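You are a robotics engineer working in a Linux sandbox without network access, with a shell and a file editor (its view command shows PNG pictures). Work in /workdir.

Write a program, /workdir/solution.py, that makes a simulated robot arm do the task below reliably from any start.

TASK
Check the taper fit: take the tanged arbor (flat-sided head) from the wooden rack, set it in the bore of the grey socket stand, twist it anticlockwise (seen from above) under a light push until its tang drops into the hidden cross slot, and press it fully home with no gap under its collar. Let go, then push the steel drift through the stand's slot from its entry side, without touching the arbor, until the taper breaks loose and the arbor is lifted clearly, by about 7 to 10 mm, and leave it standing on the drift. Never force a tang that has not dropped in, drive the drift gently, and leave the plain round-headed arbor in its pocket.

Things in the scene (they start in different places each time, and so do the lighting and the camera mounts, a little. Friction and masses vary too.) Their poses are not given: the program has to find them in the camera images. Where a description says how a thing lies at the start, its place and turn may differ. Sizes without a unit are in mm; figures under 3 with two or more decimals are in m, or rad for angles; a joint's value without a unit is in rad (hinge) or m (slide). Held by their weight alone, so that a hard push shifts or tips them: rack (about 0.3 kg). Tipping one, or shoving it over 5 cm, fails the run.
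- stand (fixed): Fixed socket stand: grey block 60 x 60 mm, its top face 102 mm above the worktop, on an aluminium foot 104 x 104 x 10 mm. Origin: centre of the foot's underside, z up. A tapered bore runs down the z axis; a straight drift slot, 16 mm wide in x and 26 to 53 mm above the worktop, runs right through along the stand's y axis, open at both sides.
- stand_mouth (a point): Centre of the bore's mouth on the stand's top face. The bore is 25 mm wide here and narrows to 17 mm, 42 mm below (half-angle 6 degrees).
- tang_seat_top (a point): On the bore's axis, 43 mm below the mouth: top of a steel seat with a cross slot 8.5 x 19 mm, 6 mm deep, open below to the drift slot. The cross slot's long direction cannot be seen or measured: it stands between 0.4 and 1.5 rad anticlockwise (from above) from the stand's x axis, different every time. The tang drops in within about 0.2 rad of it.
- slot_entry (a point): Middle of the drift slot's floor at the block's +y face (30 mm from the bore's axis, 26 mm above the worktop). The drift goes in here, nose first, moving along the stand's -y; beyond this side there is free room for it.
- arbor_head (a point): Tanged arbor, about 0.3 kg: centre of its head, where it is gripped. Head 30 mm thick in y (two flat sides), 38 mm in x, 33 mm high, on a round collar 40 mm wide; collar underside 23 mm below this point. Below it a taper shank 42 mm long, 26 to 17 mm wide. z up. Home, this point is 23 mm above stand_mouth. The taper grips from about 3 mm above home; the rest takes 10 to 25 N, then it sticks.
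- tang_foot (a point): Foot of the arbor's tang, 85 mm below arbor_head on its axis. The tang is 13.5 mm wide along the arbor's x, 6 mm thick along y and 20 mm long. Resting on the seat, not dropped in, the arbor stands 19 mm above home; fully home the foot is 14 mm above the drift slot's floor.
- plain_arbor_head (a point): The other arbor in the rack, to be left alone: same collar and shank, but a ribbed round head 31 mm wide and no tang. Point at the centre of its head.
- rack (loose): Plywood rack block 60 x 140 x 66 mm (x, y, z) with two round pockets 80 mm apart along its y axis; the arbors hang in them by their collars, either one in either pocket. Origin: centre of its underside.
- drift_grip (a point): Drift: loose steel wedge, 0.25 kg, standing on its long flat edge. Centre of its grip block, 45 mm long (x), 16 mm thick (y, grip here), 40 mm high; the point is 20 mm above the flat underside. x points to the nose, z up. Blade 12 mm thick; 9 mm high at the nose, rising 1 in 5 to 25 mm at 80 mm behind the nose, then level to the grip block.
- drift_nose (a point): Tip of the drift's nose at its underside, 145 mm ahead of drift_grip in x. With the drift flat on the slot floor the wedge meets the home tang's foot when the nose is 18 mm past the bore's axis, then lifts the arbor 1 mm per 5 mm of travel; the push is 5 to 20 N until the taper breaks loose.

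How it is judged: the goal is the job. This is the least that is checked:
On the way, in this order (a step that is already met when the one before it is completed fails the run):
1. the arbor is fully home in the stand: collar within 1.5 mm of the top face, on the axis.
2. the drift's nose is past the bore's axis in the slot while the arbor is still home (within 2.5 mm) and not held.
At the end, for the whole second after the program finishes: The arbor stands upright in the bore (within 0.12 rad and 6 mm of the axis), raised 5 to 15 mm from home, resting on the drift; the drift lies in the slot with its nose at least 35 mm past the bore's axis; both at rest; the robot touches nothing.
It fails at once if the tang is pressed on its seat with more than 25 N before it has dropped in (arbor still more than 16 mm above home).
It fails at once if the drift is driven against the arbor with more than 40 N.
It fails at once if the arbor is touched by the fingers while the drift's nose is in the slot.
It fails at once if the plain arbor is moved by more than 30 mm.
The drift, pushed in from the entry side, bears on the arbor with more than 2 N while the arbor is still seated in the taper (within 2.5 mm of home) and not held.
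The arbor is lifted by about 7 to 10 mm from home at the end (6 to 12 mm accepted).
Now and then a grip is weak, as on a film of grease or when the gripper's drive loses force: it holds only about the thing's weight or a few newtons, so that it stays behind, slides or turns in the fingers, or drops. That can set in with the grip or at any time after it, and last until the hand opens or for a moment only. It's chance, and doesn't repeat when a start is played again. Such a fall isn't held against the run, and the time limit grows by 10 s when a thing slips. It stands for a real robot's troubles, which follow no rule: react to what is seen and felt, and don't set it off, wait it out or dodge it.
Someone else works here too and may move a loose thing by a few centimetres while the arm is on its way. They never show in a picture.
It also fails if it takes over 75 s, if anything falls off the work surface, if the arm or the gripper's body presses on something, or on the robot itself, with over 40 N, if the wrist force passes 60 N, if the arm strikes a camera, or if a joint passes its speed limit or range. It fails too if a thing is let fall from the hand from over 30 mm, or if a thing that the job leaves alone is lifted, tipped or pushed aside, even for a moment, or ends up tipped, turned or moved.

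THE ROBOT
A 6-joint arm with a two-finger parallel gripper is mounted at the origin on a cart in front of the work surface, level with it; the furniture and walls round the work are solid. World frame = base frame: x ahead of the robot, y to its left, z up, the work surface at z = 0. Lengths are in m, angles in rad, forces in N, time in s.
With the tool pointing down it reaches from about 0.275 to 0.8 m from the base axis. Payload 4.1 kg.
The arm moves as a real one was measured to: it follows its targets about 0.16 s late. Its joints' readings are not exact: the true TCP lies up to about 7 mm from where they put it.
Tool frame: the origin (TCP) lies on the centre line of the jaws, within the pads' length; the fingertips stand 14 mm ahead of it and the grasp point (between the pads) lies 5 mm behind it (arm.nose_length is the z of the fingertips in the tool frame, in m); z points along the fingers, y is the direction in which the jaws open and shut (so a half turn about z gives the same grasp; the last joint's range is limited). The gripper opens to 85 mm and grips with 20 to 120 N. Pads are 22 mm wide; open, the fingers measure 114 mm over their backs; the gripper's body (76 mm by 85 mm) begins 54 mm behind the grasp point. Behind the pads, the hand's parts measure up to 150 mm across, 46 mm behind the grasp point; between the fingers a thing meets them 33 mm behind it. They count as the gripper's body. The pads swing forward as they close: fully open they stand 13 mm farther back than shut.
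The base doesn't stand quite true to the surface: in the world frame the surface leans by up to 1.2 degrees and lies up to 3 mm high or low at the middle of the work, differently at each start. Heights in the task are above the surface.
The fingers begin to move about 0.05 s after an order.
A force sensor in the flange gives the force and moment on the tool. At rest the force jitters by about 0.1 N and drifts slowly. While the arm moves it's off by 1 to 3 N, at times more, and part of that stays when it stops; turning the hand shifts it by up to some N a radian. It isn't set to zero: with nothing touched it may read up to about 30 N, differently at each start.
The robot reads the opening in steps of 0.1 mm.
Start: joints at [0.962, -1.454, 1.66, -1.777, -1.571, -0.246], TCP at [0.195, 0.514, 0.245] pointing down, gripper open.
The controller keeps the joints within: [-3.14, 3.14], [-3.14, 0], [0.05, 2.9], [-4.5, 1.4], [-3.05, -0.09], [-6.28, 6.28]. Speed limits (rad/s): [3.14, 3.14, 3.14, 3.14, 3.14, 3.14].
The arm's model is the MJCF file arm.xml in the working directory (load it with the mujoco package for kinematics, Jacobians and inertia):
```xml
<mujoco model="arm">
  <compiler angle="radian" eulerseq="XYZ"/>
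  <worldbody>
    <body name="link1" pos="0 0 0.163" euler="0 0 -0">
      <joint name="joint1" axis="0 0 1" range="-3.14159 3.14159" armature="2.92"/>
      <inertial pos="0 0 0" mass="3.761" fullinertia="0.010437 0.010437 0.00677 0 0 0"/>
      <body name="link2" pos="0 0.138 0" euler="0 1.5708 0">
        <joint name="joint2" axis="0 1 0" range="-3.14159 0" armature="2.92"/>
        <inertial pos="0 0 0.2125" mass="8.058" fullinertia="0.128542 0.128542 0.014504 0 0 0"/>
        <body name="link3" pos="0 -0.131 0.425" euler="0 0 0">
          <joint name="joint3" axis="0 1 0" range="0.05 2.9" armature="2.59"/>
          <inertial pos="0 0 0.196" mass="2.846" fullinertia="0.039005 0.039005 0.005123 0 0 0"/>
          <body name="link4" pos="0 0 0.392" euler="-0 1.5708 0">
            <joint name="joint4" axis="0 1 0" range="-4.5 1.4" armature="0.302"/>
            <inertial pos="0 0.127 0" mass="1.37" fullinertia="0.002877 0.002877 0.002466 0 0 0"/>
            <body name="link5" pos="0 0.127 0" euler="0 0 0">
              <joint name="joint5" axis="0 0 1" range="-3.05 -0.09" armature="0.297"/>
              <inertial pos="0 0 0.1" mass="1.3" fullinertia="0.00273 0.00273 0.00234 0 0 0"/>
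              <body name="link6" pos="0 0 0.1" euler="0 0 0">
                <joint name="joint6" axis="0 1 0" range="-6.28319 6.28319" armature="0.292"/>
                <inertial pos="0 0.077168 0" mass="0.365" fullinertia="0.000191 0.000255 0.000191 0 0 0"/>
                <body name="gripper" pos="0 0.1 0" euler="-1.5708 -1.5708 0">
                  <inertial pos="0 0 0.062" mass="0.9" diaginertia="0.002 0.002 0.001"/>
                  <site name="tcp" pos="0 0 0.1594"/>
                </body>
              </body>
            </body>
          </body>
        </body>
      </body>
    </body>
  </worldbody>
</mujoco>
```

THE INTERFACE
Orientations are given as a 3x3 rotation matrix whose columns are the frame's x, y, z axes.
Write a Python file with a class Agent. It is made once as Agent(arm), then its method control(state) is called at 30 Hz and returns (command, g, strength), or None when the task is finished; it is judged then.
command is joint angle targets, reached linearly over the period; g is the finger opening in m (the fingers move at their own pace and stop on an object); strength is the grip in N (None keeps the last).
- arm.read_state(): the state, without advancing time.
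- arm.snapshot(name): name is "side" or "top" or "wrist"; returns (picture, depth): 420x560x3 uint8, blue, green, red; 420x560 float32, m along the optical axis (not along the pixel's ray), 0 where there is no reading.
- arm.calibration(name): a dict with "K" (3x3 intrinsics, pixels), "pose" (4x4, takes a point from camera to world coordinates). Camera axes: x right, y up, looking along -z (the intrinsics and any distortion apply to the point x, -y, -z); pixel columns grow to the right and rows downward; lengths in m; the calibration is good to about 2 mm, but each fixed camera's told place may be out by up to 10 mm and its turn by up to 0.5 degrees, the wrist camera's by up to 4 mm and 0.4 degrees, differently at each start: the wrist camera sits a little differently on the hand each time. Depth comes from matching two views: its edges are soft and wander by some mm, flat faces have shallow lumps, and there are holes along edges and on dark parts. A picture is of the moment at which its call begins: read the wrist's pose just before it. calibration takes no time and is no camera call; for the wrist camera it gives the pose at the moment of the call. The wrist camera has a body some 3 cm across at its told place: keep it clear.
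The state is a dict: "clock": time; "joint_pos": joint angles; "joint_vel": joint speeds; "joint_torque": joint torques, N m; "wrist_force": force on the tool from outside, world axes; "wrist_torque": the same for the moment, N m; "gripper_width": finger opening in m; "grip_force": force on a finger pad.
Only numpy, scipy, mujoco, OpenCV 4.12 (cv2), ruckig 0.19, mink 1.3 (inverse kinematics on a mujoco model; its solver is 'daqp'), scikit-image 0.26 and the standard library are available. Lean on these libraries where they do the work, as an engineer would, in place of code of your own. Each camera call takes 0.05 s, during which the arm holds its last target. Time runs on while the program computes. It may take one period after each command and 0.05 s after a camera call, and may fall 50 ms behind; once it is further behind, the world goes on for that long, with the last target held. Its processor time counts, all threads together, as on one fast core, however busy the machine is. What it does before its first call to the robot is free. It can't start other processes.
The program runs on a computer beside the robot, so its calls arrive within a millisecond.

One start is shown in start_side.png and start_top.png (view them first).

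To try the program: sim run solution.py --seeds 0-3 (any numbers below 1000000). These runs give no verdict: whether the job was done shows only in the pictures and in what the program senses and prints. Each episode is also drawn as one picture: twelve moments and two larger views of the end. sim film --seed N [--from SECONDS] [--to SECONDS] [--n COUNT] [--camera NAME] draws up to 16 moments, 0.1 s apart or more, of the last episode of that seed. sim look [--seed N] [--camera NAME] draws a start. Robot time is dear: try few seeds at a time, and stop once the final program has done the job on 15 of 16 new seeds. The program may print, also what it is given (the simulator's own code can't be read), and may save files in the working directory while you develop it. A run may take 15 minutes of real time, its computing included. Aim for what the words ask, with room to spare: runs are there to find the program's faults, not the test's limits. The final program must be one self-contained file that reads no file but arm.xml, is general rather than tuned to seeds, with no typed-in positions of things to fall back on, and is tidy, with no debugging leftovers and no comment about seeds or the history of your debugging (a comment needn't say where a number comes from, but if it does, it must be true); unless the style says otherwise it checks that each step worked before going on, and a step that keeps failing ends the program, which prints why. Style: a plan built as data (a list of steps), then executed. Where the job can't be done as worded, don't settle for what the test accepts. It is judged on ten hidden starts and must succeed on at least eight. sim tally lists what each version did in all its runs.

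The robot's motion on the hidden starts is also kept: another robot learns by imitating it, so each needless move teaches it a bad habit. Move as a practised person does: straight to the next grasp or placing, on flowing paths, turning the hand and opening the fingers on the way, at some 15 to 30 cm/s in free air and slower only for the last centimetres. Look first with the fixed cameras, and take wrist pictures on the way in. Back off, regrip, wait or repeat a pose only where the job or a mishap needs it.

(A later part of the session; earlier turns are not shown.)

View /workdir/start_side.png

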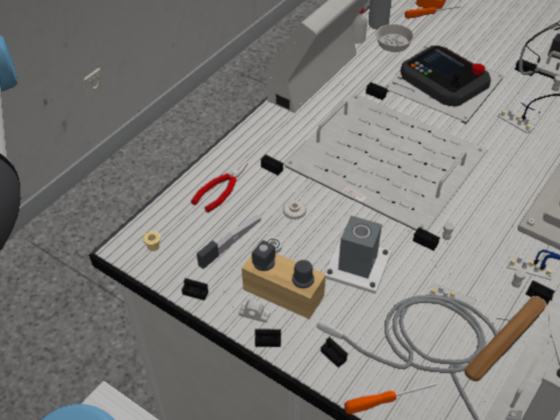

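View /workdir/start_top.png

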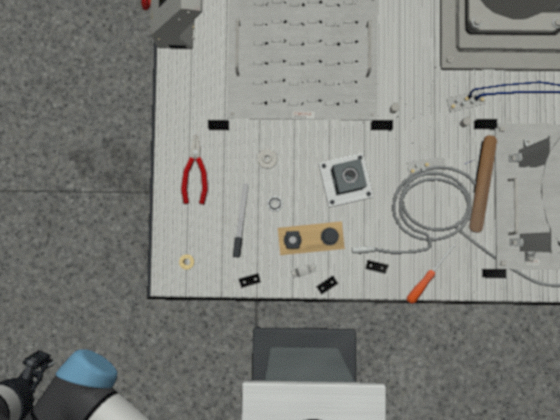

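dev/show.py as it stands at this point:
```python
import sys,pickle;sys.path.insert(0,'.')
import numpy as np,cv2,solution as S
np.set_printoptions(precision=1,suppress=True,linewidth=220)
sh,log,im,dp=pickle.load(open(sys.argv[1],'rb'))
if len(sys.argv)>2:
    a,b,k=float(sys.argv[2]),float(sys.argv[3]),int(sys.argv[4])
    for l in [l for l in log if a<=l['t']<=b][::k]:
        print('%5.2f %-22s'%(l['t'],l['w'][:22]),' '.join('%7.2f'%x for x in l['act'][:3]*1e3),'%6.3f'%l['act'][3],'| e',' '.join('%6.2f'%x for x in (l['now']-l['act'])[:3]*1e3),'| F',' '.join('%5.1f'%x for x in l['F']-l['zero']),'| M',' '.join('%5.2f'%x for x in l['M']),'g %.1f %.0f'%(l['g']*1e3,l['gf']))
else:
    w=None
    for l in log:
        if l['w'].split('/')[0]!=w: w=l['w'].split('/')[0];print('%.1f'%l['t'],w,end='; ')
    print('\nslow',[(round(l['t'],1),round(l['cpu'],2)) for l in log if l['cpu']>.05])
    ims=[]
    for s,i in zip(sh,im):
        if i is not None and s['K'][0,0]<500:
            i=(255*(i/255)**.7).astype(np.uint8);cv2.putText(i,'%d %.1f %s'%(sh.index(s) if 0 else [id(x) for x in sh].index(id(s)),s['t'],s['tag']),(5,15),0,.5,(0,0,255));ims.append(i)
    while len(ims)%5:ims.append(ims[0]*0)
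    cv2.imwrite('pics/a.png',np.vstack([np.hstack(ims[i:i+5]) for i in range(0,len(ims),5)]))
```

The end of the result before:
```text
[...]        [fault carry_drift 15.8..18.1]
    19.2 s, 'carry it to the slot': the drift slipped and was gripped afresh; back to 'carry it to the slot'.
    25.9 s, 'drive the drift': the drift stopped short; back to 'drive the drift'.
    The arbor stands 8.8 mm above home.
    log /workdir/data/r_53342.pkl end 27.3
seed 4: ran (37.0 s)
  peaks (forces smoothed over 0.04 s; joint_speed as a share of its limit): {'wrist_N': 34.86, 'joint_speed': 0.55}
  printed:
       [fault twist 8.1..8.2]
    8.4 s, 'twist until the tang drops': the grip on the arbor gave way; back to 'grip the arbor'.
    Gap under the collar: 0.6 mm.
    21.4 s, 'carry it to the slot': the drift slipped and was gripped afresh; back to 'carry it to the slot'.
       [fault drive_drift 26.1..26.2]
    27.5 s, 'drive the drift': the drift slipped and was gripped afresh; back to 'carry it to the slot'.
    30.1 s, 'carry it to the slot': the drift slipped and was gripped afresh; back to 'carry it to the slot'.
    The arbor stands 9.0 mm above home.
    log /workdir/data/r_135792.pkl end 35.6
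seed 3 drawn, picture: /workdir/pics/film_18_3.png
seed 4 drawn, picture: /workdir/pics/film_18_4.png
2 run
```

```bash
cd /workdir; python dev/show.py data/r_135792.pkl; python dev/show.py data/r_135792.pkl 17.5 33 4;python dev/show.py data/r_53342.pkl 15.5 19.6 4; python dev/show.py data/r_53342.pkl 24.8 26.4 3
```

View /workdir/pics/a.png

```text
0.0 survey; 0.1 grip_arbor; 4.0 carry_arbor; 6.0 set_on_seat; 7.8 twist; 8.4 grip_arbor; 10.0 set_on_seat; 10.3 twist; 12.2 press_home; 14.4 release_arbor; 15.0 grip_drift; 18.1 carry_drift; 23.9 drive_drift; 27.5 carry_drift; 31.4 drive_drift; 34.6 release_drift; 35.6 ; 
slow [(0.0, 0.15), (6.8, 0.09), (8.4, 0.05), (23.2, 0.06), (28.8, 0.05)]
17.52 grip_drift/take/until   483.72  151.97   34.92  0.057 | e  -0.23  -0.00 -21.77 | F  -0.7   1.4   0.1 | M  0.04  1.43 -0.04 g 36.0 0
17.65 grip_drift/take/until   483.69  151.96   19.04  0.057 | e  -0.21   0.00 -17.10 | F   0.3  -0.1   0.2 | M  0.03  1.42 -0.05 g 36.0 0
17.78 grip_drift/take/until   483.55  151.94    6.41  0.057 | e  -0.07   0.03  -6.05 | F  -0.1   0.5  -0.4 | M  0.03  1.49 -0.07 g 36.0 0
17.92 grip_drift/take/until   483.42  151.94    1.51  0.057 | e   0.06   0.03  -1.14 | F  -0.4   0.5   0.1 | M  0.03  1.44 -0.06 g 34.6 0
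18.05 grip_drift/take/until   483.47  151.94    0.56  0.057 | e   0.01   0.03  -0.20 | F  -2.1   1.0   7.8 | M  0.01  0.57 -0.22 g 15.5 36
18.18 carry_drift/carry_unti  483.69  151.98    0.72  0.057 | e  -0.21  -0.01  -0.08 | F  -2.1  -0.1   5.0 | M  0.03  1.12 -0.07 g 14.6 117
18.32 carry_drift/carry_unti  483.53  151.96    0.78  0.057 | e  -0.05   0.00   6.83 | F  -0.5   0.0  -2.0 | M  0.03  1.65 -0.08 g 15.4 50
18.50 carry_drift/carry_unti  483.22  151.94    6.57  0.057 | e   0.26   0.02  17.25 | F  -0.3   0.3  -5.9 | M -0.00  1.99 -0.07 g 15.7 24
18.63 carry_drift/carry_unti  483.30  151.94   18.31  0.057 | e   0.19   0.03  18.92 | F   0.2   1.0  -4.7 | M -0.00  1.93 -0.06 g 15.7 24
18.77 carry_drift/carry_unti  483.49  151.98   31.84  0.057 | e  -0.01  -0.02   7.15 | F   0.3   0.8  -3.6 | M  0.01  1.82 -0.06 g 15.7 24
18.90 carry_drift/carry_unti  483.47  151.99   37.45  0.057 | e   0.02  -0.03  -1.09 | F  -0.0  -0.4  -4.1 | M -0.00  1.84 -0.07 g 15.7 24
19.03 carry_drift/carry_unti  483.34  151.97   36.68  0.057 | e   0.14  -0.00  -2.98 | F   0.3  -0.1  -4.2 | M  0.00  1.91 -0.07 g 15.7 24
19.17 carry_drift/carry_unti  483.30  151.96   34.32  0.057 | e   0.19   0.01  -3.29 | F   0.6   0.4  -4.9 | M -0.01  1.90 -0.06 g 15.7 24
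19.30 carry_drift/carry_unti  483.27  151.96   31.67  0.057 | e   0.21   0.01  -3.31 | F   1.0   0.2  -5.1 | M -0.00  1.89 -0.06 g 15.7 24
19.43 carry_drift/carry_unti  483.27  151.95   29.03  0.057 | e   0.21   0.01  -3.33 | F   0.6   0.4  -4.6 | M  0.01  1.91 -0.06 g 15.7 24
19.57 carry_drift/carry_unti  483.28  151.96   26.38  0.057 | e   0.20   0.01  -3.35 | F   0.3   1.0  -4.4 | M  0.02  1.90 -0.05 g 15.7 24
19.70 carry_drift/carry_unti  483.28  151.96   23.71  0.057 | e   0.21   0.01  -3.35 | F   0.3  -0.1  -4.6 | M  0.00  1.90 -0.06 g 15.7 24
19.83 carry_drift/carry_unti  483.28  151.96   21.04  0.057 | e   0.20   0.01  -3.35 | F  -0.1   0.4  -3.9 | M  0.01  1.92 -0.06 g 15.7 24
19.97 carry_drift/carry_unti  483.28  151.96   18.38  0.057 | e   0.20   0.01  -3.35 | F  -0.1   1.2  -4.4 | M  0.02  1.91 -0.05 g 15.7 24
20.10 carry_drift/carry_unti  483.28  151.96   15.71  0.057 | e   0.21   0.01  -3.35 | F   0.4   0.7  -5.1 | M  0.02  1.91 -0.06 g 15.7 24
20.23 carry_drift/carry_unti  483.28  151.95   13.05  0.057 | e   0.20   0.01  -3.35 | F   0.6   0.9  -4.1 | M  0.01  1.89 -0.06 g 15.7 24
20.37 carry_drift/carry_unti  483.28  151.95   10.38  0.057 | e   0.20   0.01  -3.35 | F   0.7   0.3  -4.7 | M  0.01  1.89 -0.07 g 15.7 24
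20.50 carry_drift/carry_unti  483.28  151.96    7.72  0.057 | e   0.21   0.01  -3.35 | F   0.6   0.5  -3.9 | M  0.02  1.87 -0.05 g 15.7 24
20.63 carry_drift/carry_unti  483.28  151.96    5.05  0.057 | e   0.20   0.01  -3.36 | F   0.0   0.3  -4.3 | M -0.01  1.91 -0.05 g 15.7 24
20.77 carry_drift/carry_unti  483.52  151.97    2.74  0.057 | e  -0.04  -0.00  -2.74 | F  -2.5   0.2   7.3 | M  0.13  0.55 -0.06 g 15.7 26
20.90 carry_drift/carry_unti  484.43  152.03    2.55  0.057 | e  -0.51  -0.03   0.12 | F  -0.7  -0.0  -2.2 | M  0.01  1.54 -0.07 g 17.1 0
21.03 carry_drift/carry_unti  483.86  152.00    2.37  0.057 | e   0.06   0.00   0.30 | F  -0.7   0.8  -1.9 | M  0.03  1.45 -0.07 g 24.0 0
21.17 carry_drift/carry_unti  483.91  152.00    2.61  0.057 | e   0.01   0.00   0.06 | F  -1.0   0.8  -1.7 | M  0.04  1.47 -0.07 g 24.0 0
21.35 carry_drift/carry_unti  483.94  152.00    2.65  0.057 | e   0.79   0.02  -1.08 | F   0.0  -0.1  -0.1 | M  0.05  1.48 -0.07 g 18.1 0
21.48 carry_drift/carry_unti  484.89  152.04    2.67  0.057 | e  -0.10  -0.02  -1.05 | F  -2.0   0.3  11.1 | M  0.12  0.46 -0.08 g 14.6 117
21.62 carry_drift/carry_unti  485.30  152.06    2.70  0.057 | e  -0.52  -0.04   5.87 | F   1.9   0.7   5.8 | M  0.19  0.43 -0.03 g 14.6 117
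21.75 carry_drift/carry_unti  484.47  151.98    6.20  0.057 | e   0.32   0.04  18.37 | F  -0.0   0.0  -3.4 | M -0.01  2.00 -0.05 g 14.6 117
21.93 carry_drift/carry_unti  485.77  152.08   22.22  0.057 | e   0.16  -0.06  13.89 | F   0.7  -0.6  -1.1 | M -0.00  1.79 -0.06 g 14.6 117
22.07 carry_drift/carry_unti  485.87  152.01   32.07  0.055 | e   3.38  -1.34   7.91 | F   1.2   0.0  -2.4 | M  0.02  1.89 -0.05 g 14.6 117
22.20 carry_drift/carry_unti  488.28  150.91   37.92  0.029 | e  10.82  -4.27   2.08 | F   0.9   0.2  -2.7 | M  0.06  1.92 -0.05 g 14.6 117
22.33 carry_drift/carry_unti  495.91  147.57   39.11 -0.053 | e  19.43  -7.55   0.89 | F   1.1  -0.2  -3.7 | M  0.18  1.97 -0.07 g 14.6 117
22.47 carry_drift/carry_unti  509.72  141.74   38.95 -0.200 | e  24.47  -9.42   1.05 | F   0.3   1.1  -3.2 | M  0.40  1.91 -0.12 g 14.6 117
22.60 carry_drift/carry_unti  527.38  134.58   38.63 -0.386 | e  25.73 -10.00   1.37 | F   2.1   0.9  -3.4 | M  0.70  1.78 -0.13 g 14.6 117
22.73 carry_drift/carry_unti  546.09  127.15   38.46 -0.583 | e  25.95 -10.29   1.54 | F   1.6   1.1  -1.6 | M  0.96  1.61 -0.12 g 14.6 117
22.87 carry_drift/carry_unti  565.05  119.69   38.41 -0.783 | e  25.90 -10.56   1.59 | F   2.7   0.5  -2.7 | M  1.19  1.39 -0.15 g 14.6 117
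23.00 carry_drift/carry_unti  584.15  112.24   38.44 -0.983 | e  25.72 -10.83   1.56 | F   3.0   2.2  -2.6 | M  1.41  1.13 -0.17 g 14.6 117
23.13 carry_drift/carry_unti  603.36  104.73   38.53 -1.182 | e  24.81 -10.80   1.47 | F   3.4   1.6  -2.9 | M  1.52  0.87 -0.18 g 14.6 117
23.32 carry_drift/carry_unti  627.92   94.89   39.19 -1.436 | e  13.41  -6.74   0.70 | F   7.7   0.8  -3.3 | M  1.58  0.20  0.01 g 14.6 117
23.45 carry_drift/carry_unti  637.79   89.98   39.16 -1.549 | e   7.13 -11.36  -4.34 | F   6.1   1.6  -2.5 | M  1.66  0.20 -0.11 g 14.6 117
23.58 carry_drift/carry_unti  643.46   81.92   36.07 -1.631 | e   2.33 -17.07  -5.60 | F   6.2   1.5  -3.4 | M  1.69  0.07 -0.10 g 14.6 117
23.72 carry_drift/carry_unti  645.19   69.76   31.70 -1.665 | e   1.46 -11.21  -1.34 | F   6.4   0.5  -2.9 | M  1.62  0.05 -0.11 g 14.6 117
23.85 carry_drift/carry_unti  646.12   61.31   30.31 -1.673 | e   0.71  -2.97   0.05 | F   6.2   0.5  -2.5 | M  1.58  0.04 -0.13 g 14.6 117
24.03 drive_drift/until       646.91   58.68   26.66 -1.675 | e   0.07  -1.79   1.31 | F  -0.9   0.8   0.1 | M  1.64  0.06 -0.14 g 14.6 117
24.17 drive_drift/until       646.85   57.50   27.32 -1.675 | e  -0.14  -3.26   2.12 | F  -0.7   0.9  -0.1 | M  1.66  0.06 -0.15 g 14.6 117
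24.30 drive_drift/until       646.66   55.20   28.58 -1.675 | e  -0.22  -3.62   0.92 | F  -0.2   0.8   0.0 | M  1.63  0.04 -0.13 g 14.6 117
24.43 drive_drift/until       646.41   52.62   29.10 -1.675 | e  -0.23  -3.69   0.40 | F   0.2   0.5  -0.4 | M  1.63  0.05 -0.14 g 14.6 117
24.57 drive_drift/until       646.13   49.97   29.18 -1.675 | e  -0.22  -3.70   0.32 | F   0.1   1.0  -0.3 | M  1.63  0.03 -0.15 g 14.6 117
24.70 drive_drift/until       645.86   47.31   29.18 -1.675 | e  -0.39  -5.34  -0.73 | F   0.4   1.4   0.2 | M  1.65  0.05 -0.13 g 14.6 117
24.83 drive_drift/until       645.48   43.56   28.49 -1.675 | e  -0.62  -7.56  -1.64 | F  -0.1   0.4  -0.5 | M  1.67  0.06 -0.14 g 14.6 117
24.97 drive_drift/until       644.94   38.15   27.11 -1.675 | e  -0.69  -8.12  -1.11 | F  -0.9  -0.0  -0.6 | M  1.63  0.05 -0.15 g 14.6 117
25.10 drive_drift/until       644.31   32.27   26.01 -1.676 | e  -0.67  -8.21  -0.01 | F   0.4   0.0  -0.4 | M  1.63  0.03 -0.13 g 14.6 117
25.28 drive_drift/until       643.58   24.66   25.96 -1.676 | e  -0.54  -6.59   0.04 | F  -0.5   1.1  -0.5 | M  1.63  0.07 -0.14 g 14.6 117
25.42 drive_drift/until       643.11   19.96   25.85 -1.676 | e  -0.66  -7.87   0.15 | F  -0.3   1.1   0.4 | M  1.47  0.06 -0.15 g 14.6 117
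25.55 drive_drift/until       642.58   14.28   25.83 -1.676 | e  -0.47  -7.22   0.17 | F  -0.1   0.3   0.7 | M  1.42  0.08 -0.13 g 14.6 117
25.68 drive_drift/until       642.18    9.14   25.86 -1.676 | e  -0.21  -1.57   0.14 | F   0.6   0.9   1.2 | M  1.30  0.06 -0.13 g 14.6 117
25.82 drive_drift/until       641.97    7.69   25.87 -1.676 | e  -0.15  -0.92   0.13 | F   0.5   0.9   1.4 | M  1.32  0.04 -0.12 g 14.6 117
25.95 drive_drift/until       641.82    7.11   25.89 -1.676 | e  -0.15  -1.80   0.11 | F   0.2   1.2   2.1 | M  1.34  0.08 -0.13 g 14.6 117
26.08 drive_drift/until       641.67    5.85   25.89 -1.676 | e  -0.15  -2.00   0.11 | F   0.4   1.5   2.0 | M  1.32  0.05 -0.12 g 14.6 117
26.27 drive_drift/keep_drift  641.50    4.06   26.11 -1.676 | e  -0.04  -1.54   0.17 | F   0.5   0.7   0.8 | M  1.41  0.05 -0.13 g 15.8 18
26.40 drive_drift/keep_drift  641.49    2.94   26.27 -1.676 | e  -0.09  -0.86   0.01 | F  -0.5   0.4   1.7 | M  1.17  0.10 -0.14 g 24.0 0
26.53 drive_drift/keep_drift  641.41    2.25   26.28 -1.676 | e  -0.02  -0.18   0.00 | F  -0.5   0.6   1.6 | M  1.16  0.10 -0.13 g 24.0 0
26.72 drive_drift/keep_drift  641.53    2.94   27.80 -1.676 | e   0.03   0.34  -2.19 | F  -0.2  -0.1   0.6 | M  1.17  0.10 -0.14 g 24.0 0
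26.85 drive_drift/keep_drift  641.67    3.10   26.26 -1.676 | e   0.07   2.41 -11.49 | F  -0.0  -0.1   0.9 | M  1.08  0.10 -0.13 g 24.0 0
26.98 drive_drift/keep_drift  641.81    4.53   18.43 -1.677 | e   0.23   4.43 -14.04 | F   0.0  -0.2   1.8 | M  1.13  0.09 -0.15 g 24.0 0
27.12 drive_drift/keep_drift  641.76    7.52    8.20 -1.677 | e   0.51   3.98  -5.60 | F  -0.3   0.2  -1.0 | M  1.36  0.05 -0.17 g 24.0 0
27.25 drive_drift/keep_drift  641.89   10.50    3.43 -1.676 | e   0.42   1.56  -0.84 | F   0.5  -0.2   0.2 | M  1.45  0.04 -0.17 g 24.0 0
27.38 drive_drift/keep_drift  642.16   11.87    2.55 -1.675 | e   0.16   0.20   0.05 | F   0.5   0.1   0.5 | M  1.45  0.04 -0.19 g 22.6 0
27.52 carry_drift/until       642.31   12.07    2.60 -1.675 | e   0.00   0.00   0.03 | F   0.0  -1.2   1.0 | M  1.41  0.04 -0.19 g 14.6 117
27.65 carry_drift/until       642.31   12.07    2.64 -1.675 | e   0.05   0.20   2.25 | F   0.6  -0.8  -0.3 | M  1.71 -0.08 -0.08 g 14.6 117
27.78 carry_drift/until       642.16   12.36    3.78 -1.675 | e   0.30   0.30   4.05 | F   0.5  -0.4  -2.4 | M  2.24 -0.10 -0.08 g 14.6 117
27.92 carry_drift/until       642.19   12.76    6.31 -1.675 | e   0.36   0.29   4.47 | F   0.2   0.6  -3.3 | M  2.57 -0.06 -0.17 g 14.6 117
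28.05 carry_drift/until       642.25   13.14    9.15 -1.675 | e   0.40   0.30   4.56 | F   0.1   0.1  -5.0 | M  2.59 -0.06 -0.15 g 14.6 117
28.18 carry_drift/until       642.32   13.50   12.06 -1.675 | e   0.42   0.33   4.59 | F   0.0   0.2  -5.2 | M  2.52 -0.07 -0.16 g 14.6 117
28.32 carry_drift/until       642.44   13.85   15.06 -1.676 | e   0.39   0.37   4.54 | F   0.6  -1.4  -3.4 | M  2.24 -0.02 -0.16 g 14.6 117
28.45 carry_drift/until       642.57   14.20   18.08 -1.676 | e   0.35   0.41   4.45 | F   0.7  -0.2  -2.8 | M  1.97  0.03 -0.16 g 14.6 117
28.58 carry_drift/until       642.71   14.54   21.11 -1.676 | e   0.31   0.45   4.31 | F  -0.4  -0.5  -2.1 | M  1.74  0.04 -0.15 g 14.6 117
28.72 carry_drift/until       642.83   14.89   23.98 -1.676 | e   0.22   0.25   2.02 | F  -0.2  -1.3  -1.8 | M  1.66  0.06 -0.14 g 14.6 117
28.90 carry_drift/keep_drift  641.76    4.75   26.35 -1.676 | e   0.13   0.03   0.37 | F   0.0  -0.5  -2.3 | M  1.63  0.07 -0.14 g 14.6 117
29.03 carry_drift/keep_drift  641.89    4.75   26.69 -1.676 | e   0.00   0.04   0.04 | F   0.2   0.1   0.4 | M  1.17  0.11 -0.14 g 23.9 0
29.17 carry_drift/keep_drift  641.90    4.77   26.73 -1.676 | e  -0.00   0.02  -0.01 | F  -0.1   0.2   0.1 | M  1.16  0.10 -0.14 g 24.0 0
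29.35 carry_drift/keep_drift  643.06   15.14   25.98 -1.676 | e  -0.08  -0.49  -2.19 | F  -0.3   0.3  -0.3 | M  1.16  0.10 -0.14 g 24.0 0
29.48 carry_drift/keep_drift  643.12   14.66   24.47 -1.676 | e  -0.64  -2.97 -10.65 | F   0.2  -0.2   0.6 | M  1.10  0.13 -0.13 g 24.0 0
29.62 carry_drift/keep_drift  642.75   12.33   17.20 -1.676 | e  -1.01  -5.18 -11.37 | F  -0.5   0.7  -0.0 | M  1.20  0.10 -0.15 g 24.0 0
29.75 carry_drift/keep_drift  641.81    8.48    8.78 -1.676 | e  -0.60  -4.58  -3.68 | F   0.4  -1.2  -0.7 | M  1.34  0.08 -0.16 g 24.0 0
29.88 carry_drift/keep_drift  641.18    5.20    5.58 -1.676 | e  -0.09  -1.97  -0.48 | F   0.9  -1.4   0.5 | M  1.39  0.04 -0.17 g 24.0 0
30.02 carry_drift/keep_drift  641.05    3.78    4.98 -1.676 | e   0.05  -0.55   0.12 | F   0.5  -0.5  -0.0 | M  1.43  0.03 -0.17 g 22.6 0
30.15 carry_drift/until       641.12    3.44    5.10 -1.676 | e  -0.03  -0.21   0.03 | F  -0.1   1.2   0.7 | M  1.59  0.09 -0.30 g 14.6 117
30.28 carry_drift/until       641.11    3.39    5.16 -1.676 | e   0.05   0.05   2.10 | F   0.8   1.0  -0.9 | M  1.88 -0.06 -0.12 g 14.6 117
30.42 carry_drift/until       640.99    3.58    6.21 -1.675 | e   0.31   0.26   3.75 | F   1.1   0.5  -4.3 | M  2.29 -0.13 -0.02 g 14.6 117
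30.55 carry_drift/until       641.03    3.96    8.51 -1.676 | e   0.41   0.28   4.15 | F  -0.2   1.1  -4.4 | M  2.55 -0.05 -0.15 g 14.6 117
30.68 carry_drift/until       641.11    4.32   11.12 -1.676 | e   0.46   0.31   4.25 | F   0.2   0.9  -4.5 | M  2.57 -0.06 -0.18 g 14.6 117
30.82 carry_drift/until       641.23    4.69   13.80 -1.676 | e   0.48   0.34   4.27 | F   0.6  -0.2  -4.0 | M  2.40 -0.02 -0.19 g 14.6 117
30.95 carry_drift/until       641.41    5.02   16.59 -1.676 | e   0.43   0.41   4.18 | F   0.7   0.0  -3.8 | M  2.09  0.01 -0.18 g 14.6 117
31.08 carry_drift/until       641.59    5.38   19.39 -1.676 | e   0.39   0.45   4.08 | F   0.5  -0.1  -3.6 | M  1.82  0.03 -0.15 g 14.6 117
31.22 carry_drift/until       641.75    5.75   22.15 -1.676 | e   0.35   0.44   3.72 | F   0.7  -0.5  -2.2 | M  1.69  0.06 -0.14 g 14.6 117
31.35 carry_drift/until       641.91    6.07   24.63 -1.676 | e   0.20   0.18   1.37 | F   0.3  -0.9  -2.2 | M  1.62  0.06 -0.15 g 14.6 117
31.53 drive_drift/until       642.03    6.08   26.19 -1.676 | e   0.03  -0.96  -0.19 | F  -0.8  -0.2   0.4 | M  1.60  0.07 -0.13 g 14.6 117
31.67 drive_drift/until       641.94    5.50   25.90 -1.676 | e  -0.04  -1.84   0.10 | F  -0.5   0.3   0.1 | M  1.61  0.08 -0.13 g 14.6 117
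31.80 drive_drift/until       641.81    4.24   25.74 -1.676 | e  -0.05  -2.03   0.26 | F  -0.5   0.2  -1.1 | M  1.62  0.06 -0.14 g 14.6 117
31.93 drive_drift/until       641.65    2.81   25.71 -1.676 | e  -0.06  -2.07   0.29 | F  -0.5  -0.1   0.6 | M  1.60  0.08 -0.13 g 14.6 117
32.07 drive_drift/until       641.50    1.36   25.71 -1.676 | e  -0.06  -2.08   0.29 | F  -0.8  -0.0   0.2 | M  1.61  0.09 -0.14 g 14.6 117
32.20 drive_drift/until       641.34   -0.10   25.70 -1.676 | e  -0.06  -2.08   0.30 | F  -0.9   0.2   0.1 | M  1.61  0.08 -0.13 g 14.6 117
32.33 drive_drift/until       641.19   -1.55   25.70 -1.676 | e  -0.06  -2.08   0.30 | F  -0.5   0.8  -0.8 | M  1.64  0.07 -0.15 g 14.6 117
32.47 drive_drift/until       641.03   -3.01   25.70 -1.676 | e  -0.06  -2.08   0.30 | F  -0.9   1.0  -0.6 | M  1.63  0.07 -0.16 g 14.6 117
32.60 drive_drift/until       640.89   -4.47   25.72 -1.676 | e  -0.07  -2.08   0.28 | F  -0.7   0.7  -0.1 | M  1.62  0.06 -0.14 g 14.6 117
32.73 drive_drift/until       640.75   -5.89   25.72 -1.676 | e  -0.08  -2.11   0.28 | F  -0.1   1.6   0.6 | M  1.70  0.07 -0.14 g 14.6 117
32.87 drive_drift             640.61   -7.23   25.49 -1.676 | e  -0.14  -2.25   0.28 | F  -1.1   2.7   1.0 | M  1.87  0.08 -0.15 g 14.6 117
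15.50 carry_drift/carry_unti  436.68  203.20   36.67  0.127 | e   7.78  -3.51   3.33 | F   0.7   0.2  -2.8 | M -0.21  1.44  0.01 g 14.6 117
15.63 carry_drift/carry_unti  442.16  200.48   39.07  0.075 | e  17.55  -7.79   0.93 | F   1.0  -0.1  -1.7 | M -0.13  1.50  0.00 g 14.6 117
15.77 carry_drift/carry_unti  454.66  194.54   39.13 -0.040 | e  26.07 -11.48   0.87 | F  -0.3  -0.4  -3.7 | M  0.02  1.53  0.01 g 14.6 117
15.90 carry_drift/carry_unti  473.39  185.91   38.75 -0.211 | e  29.19 -12.88   1.25 | F  -1.4  -0.2  -2.9 | M  0.27  1.40  0.02 g 15.5 47
16.08 carry_drift/carry_unti  498.69  174.75   39.08 -0.442 | e  23.44  -9.46   1.08 | F  -1.4  -0.3  -5.3 | M  0.59  1.40  0.03 g 15.8 18
16.22 carry_drift/carry_unti  515.29  167.93   38.87 -0.607 | e  15.62  -4.18   1.29 | F   1.0  -1.3  -1.7 | M  0.75  1.15  0.02 g 15.8 18
16.35 carry_drift/carry_unti  527.02  164.77   39.10 -0.760 | e   6.85  -1.92   1.05 | F   0.1  -1.3  -3.1 | M  0.96  0.98  0.10 g 15.8 18
16.48 carry_drift/carry_unti  532.25  163.46   39.59 -0.857 | e   3.41  -1.38   0.57 | F  -0.1  -0.7  -3.6 | M  1.09  0.94  0.08 g 15.8 18
16.62 carry_drift/carry_unti  534.55  163.13   39.49 -0.895 | e   0.91  -0.45   0.05 | F  -0.1   0.4  -0.0 | M  1.12  0.90  0.09 g 15.8 18
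16.75 carry_drift/carry_unti  535.19  162.77   39.19 -0.904 | e   0.28  -0.09  -4.65 | F  -0.5  -0.4  -0.0 | M  1.09  0.89  0.06 g 15.8 18
16.88 carry_drift/carry_unti  535.34  162.75   35.86 -0.906 | e   0.13  -0.07  -8.00 | F  -0.4   0.1  -0.1 | M  1.09  0.90  0.07 g 15.8 18
17.02 carry_drift/carry_unti  535.31  162.71   29.85 -0.906 | e   0.16  -0.03  -8.65 | F   0.6   0.3   0.9 | M  1.10  0.90  0.06 g 15.8 18
17.15 carry_drift/carry_unti  535.30  162.72   23.33 -0.906 | e   0.17  -0.04  -8.71 | F   0.8   0.4   0.4 | M  1.10  0.89  0.09 g 15.8 18
17.28 carry_drift/carry_unti  535.28  162.72   16.83 -0.906 | e   0.19  -0.04  -4.83 | F   0.7  -0.6  -0.7 | M  1.11  0.92  0.07 g 15.8 18
17.42 carry_drift/carry_unti  535.32  162.64   13.01 -0.906 | e   0.15   0.04  -1.29 | F  -0.8   0.4   3.6 | M  0.51  0.47 -0.01 g 15.8 19
17.55 carry_drift/carry_unti  535.55  162.62   12.08 -0.906 | e  -0.08   0.06  -2.88 | F  -0.9   0.1   4.0 | M  0.34  0.42 -0.06 g 15.8 19
17.68 carry_drift/carry_unti  535.58  162.66   10.18 -0.906 | e  -0.12   0.02  -3.66 | F  -0.3   0.6   5.1 | M  0.40  0.40 -0.04 g 15.8 19
17.82 carry_drift/carry_unti  535.58  162.68    7.66 -0.906 | e  -0.11  -0.00  -3.80 | F  -0.4   1.0   4.6 | M  0.44  0.41 -0.00 g 15.8 19
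17.95 carry_drift/carry_unti  535.57  162.68    5.01 -0.906 | e  -0.10  -0.00  -3.82 | F  -0.6   0.8   4.4 | M  0.43  0.42 -0.00 g 15.8 19
18.08 carry_drift/carry_unti  536.14  162.59    3.21 -0.906 | e  -0.34   0.03   0.14 | F  -4.0   0.8  21.5 | M -1.38 -0.44 -0.42 g 15.8 21
18.22 carry_drift/carry_unti  535.72  162.67    2.72 -0.906 | e   0.08  -0.06   0.63 | F   1.1  -1.2   2.9 | M  0.74  0.61  0.05 g 23.8 0
18.35 carry_drift/carry_unti  535.79  162.63    3.22 -0.906 | e   0.01  -0.01   0.14 | F   1.0  -0.6   3.3 | M  0.73  0.60  0.08 g 24.0 0
18.53 carry_drift/carry_unti  535.80  162.62    3.35 -0.906 | e   0.02  -0.04   0.26 | F   0.2  -0.0  -0.2 | M  0.73  0.61  0.06 g 24.0 0
18.67 carry_drift/carry_unti  535.85  162.55    3.58 -0.906 | e   0.56  -0.77   0.66 | F  -0.1   0.5  -0.3 | M  0.74  0.61  0.05 g 24.0 0
18.80 carry_drift/carry_unti  536.38  161.92    4.20 -0.906 | e   1.05  -1.54   0.04 | F  -0.4   0.9  -0.3 | M  0.74  0.62  0.08 g 24.0 0
18.93 carry_drift/carry_unti  537.15  160.82    4.16 -0.906 | e   0.68  -0.97   0.07 | F  -0.9   0.5  -0.3 | M  0.80  0.66  0.05 g 24.0 0
19.07 carry_drift/carry_unti  537.58  160.14    4.08 -0.906 | e   0.25  -0.31   0.16 | F  -0.7   0.7  -0.9 | M  0.83  0.70  0.06 g 18.1 0
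19.20 carry_drift/carry_unti  537.81  159.97    4.25 -0.906 | e   0.02  -0.14   0.26 | F  -1.5   1.1   0.8 | M  0.88  0.78  0.03 g 14.6 117
19.33 carry_drift/carry_unti  537.75  159.91    4.47 -0.906 | e   0.09  -0.07   6.95 | F  -1.1   0.6  -2.5 | M  1.22  0.98  0.07 g 14.6 117
19.47 carry_drift/carry_unti  537.53  159.82    9.00 -0.906 | e   0.31   0.02  17.77 | F  -0.7   0.9  -4.2 | M  1.29  1.08  0.07 g 14.6 117
24.82 drive_drift/until       622.66   16.93   26.08 -1.493 | e   0.27  -4.74  -0.08 | F   0.0   3.5   3.7 | M  1.17  0.14  0.08 g 14.6 118
24.92 drive_drift             622.85   14.45   25.93 -1.493 | e   0.27  -4.75  -0.04 | F  -0.1   3.4   4.1 | M  1.16  0.14  0.09 g 14.6 118
25.07 drive_drift/until       623.08   11.29   25.95 -1.493 | e   0.23  -4.08   0.05 | F   0.3   4.1   4.5 | M  1.16  0.14  0.08 g 14.6 118
25.17 drive_drift/until       623.22    9.28   25.99 -1.493 | e   0.28  -4.56   0.01 | F   0.1   3.6   3.7 | M  1.22  0.16  0.07 g 14.6 118
25.27 drive_drift/until       623.39    6.93   26.01 -1.492 | e   0.30  -4.71  -0.01 | F   0.3   3.4   3.2 | M  1.23  0.16  0.07 g 14.6 118
25.37 drive_drift/until       623.57    4.48   26.01 -1.492 | e   0.32  -4.74  -0.01 | F   0.7   2.9   4.0 | M  1.22  0.16  0.09 g 14.6 118
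25.47 drive_drift/until       623.76    1.99   26.02 -1.492 | e   0.31  -4.75  -0.02 | F   0.7   3.3   4.0 | M  1.20  0.17  0.09 g 14.6 118
25.57 drive_drift/until       623.96   -0.50   26.02 -1.492 | e   0.31  -4.75  -0.02 | F   0.2   3.6   3.4 | M  1.22  0.16  0.08 g 14.6 118
25.67 drive_drift/until       624.15   -2.99   26.03 -1.491 | e   0.30  -4.75  -0.03 | F   0.2   2.6   3.9 | M  1.18  0.15  0.08 g 14.6 118
25.77 drive_drift/until       624.35   -5.48   26.04 -1.491 | e   0.30  -3.96  -0.04 | F   0.3   3.3   4.2 | M  1.17  0.16  0.09 g 14.6 118
25.87 drive_drift/until       624.54   -7.72   26.05 -1.491 | e   0.14  -1.77  -0.05 | F   0.5   2.1   4.2 | M  1.12  0.14  0.08 g 14.6 118
26.02 drive_drift/until       624.36   -5.39   26.01 -1.491 | e   0.11  -1.28  -0.01 | F  -0.1   0.4  -0.5 | M  1.11  0.19  0.06 g 14.6 118
26.12 drive_drift/until       624.43   -5.83   26.02 -1.491 | e   0.37  -3.09  -0.02 | F  -0.2   0.9  -0.7 | M  1.17  0.19  0.06 g 14.6 118
26.22 drive_drift/until       624.63   -7.22   26.04 -1.491 | e   0.22  -2.08  -0.04 | F   0.1   0.8  -1.1 | M  1.18  0.18  0.08 g 14.6 118
26.37 release_drift/let_go/u  624.84   -8.77   25.98 -1.491 | e   0.01  -0.54  -0.04 | F  -0.3   0.5  -0.9 | M  1.16  0.17  0.07 g 14.6 118
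```

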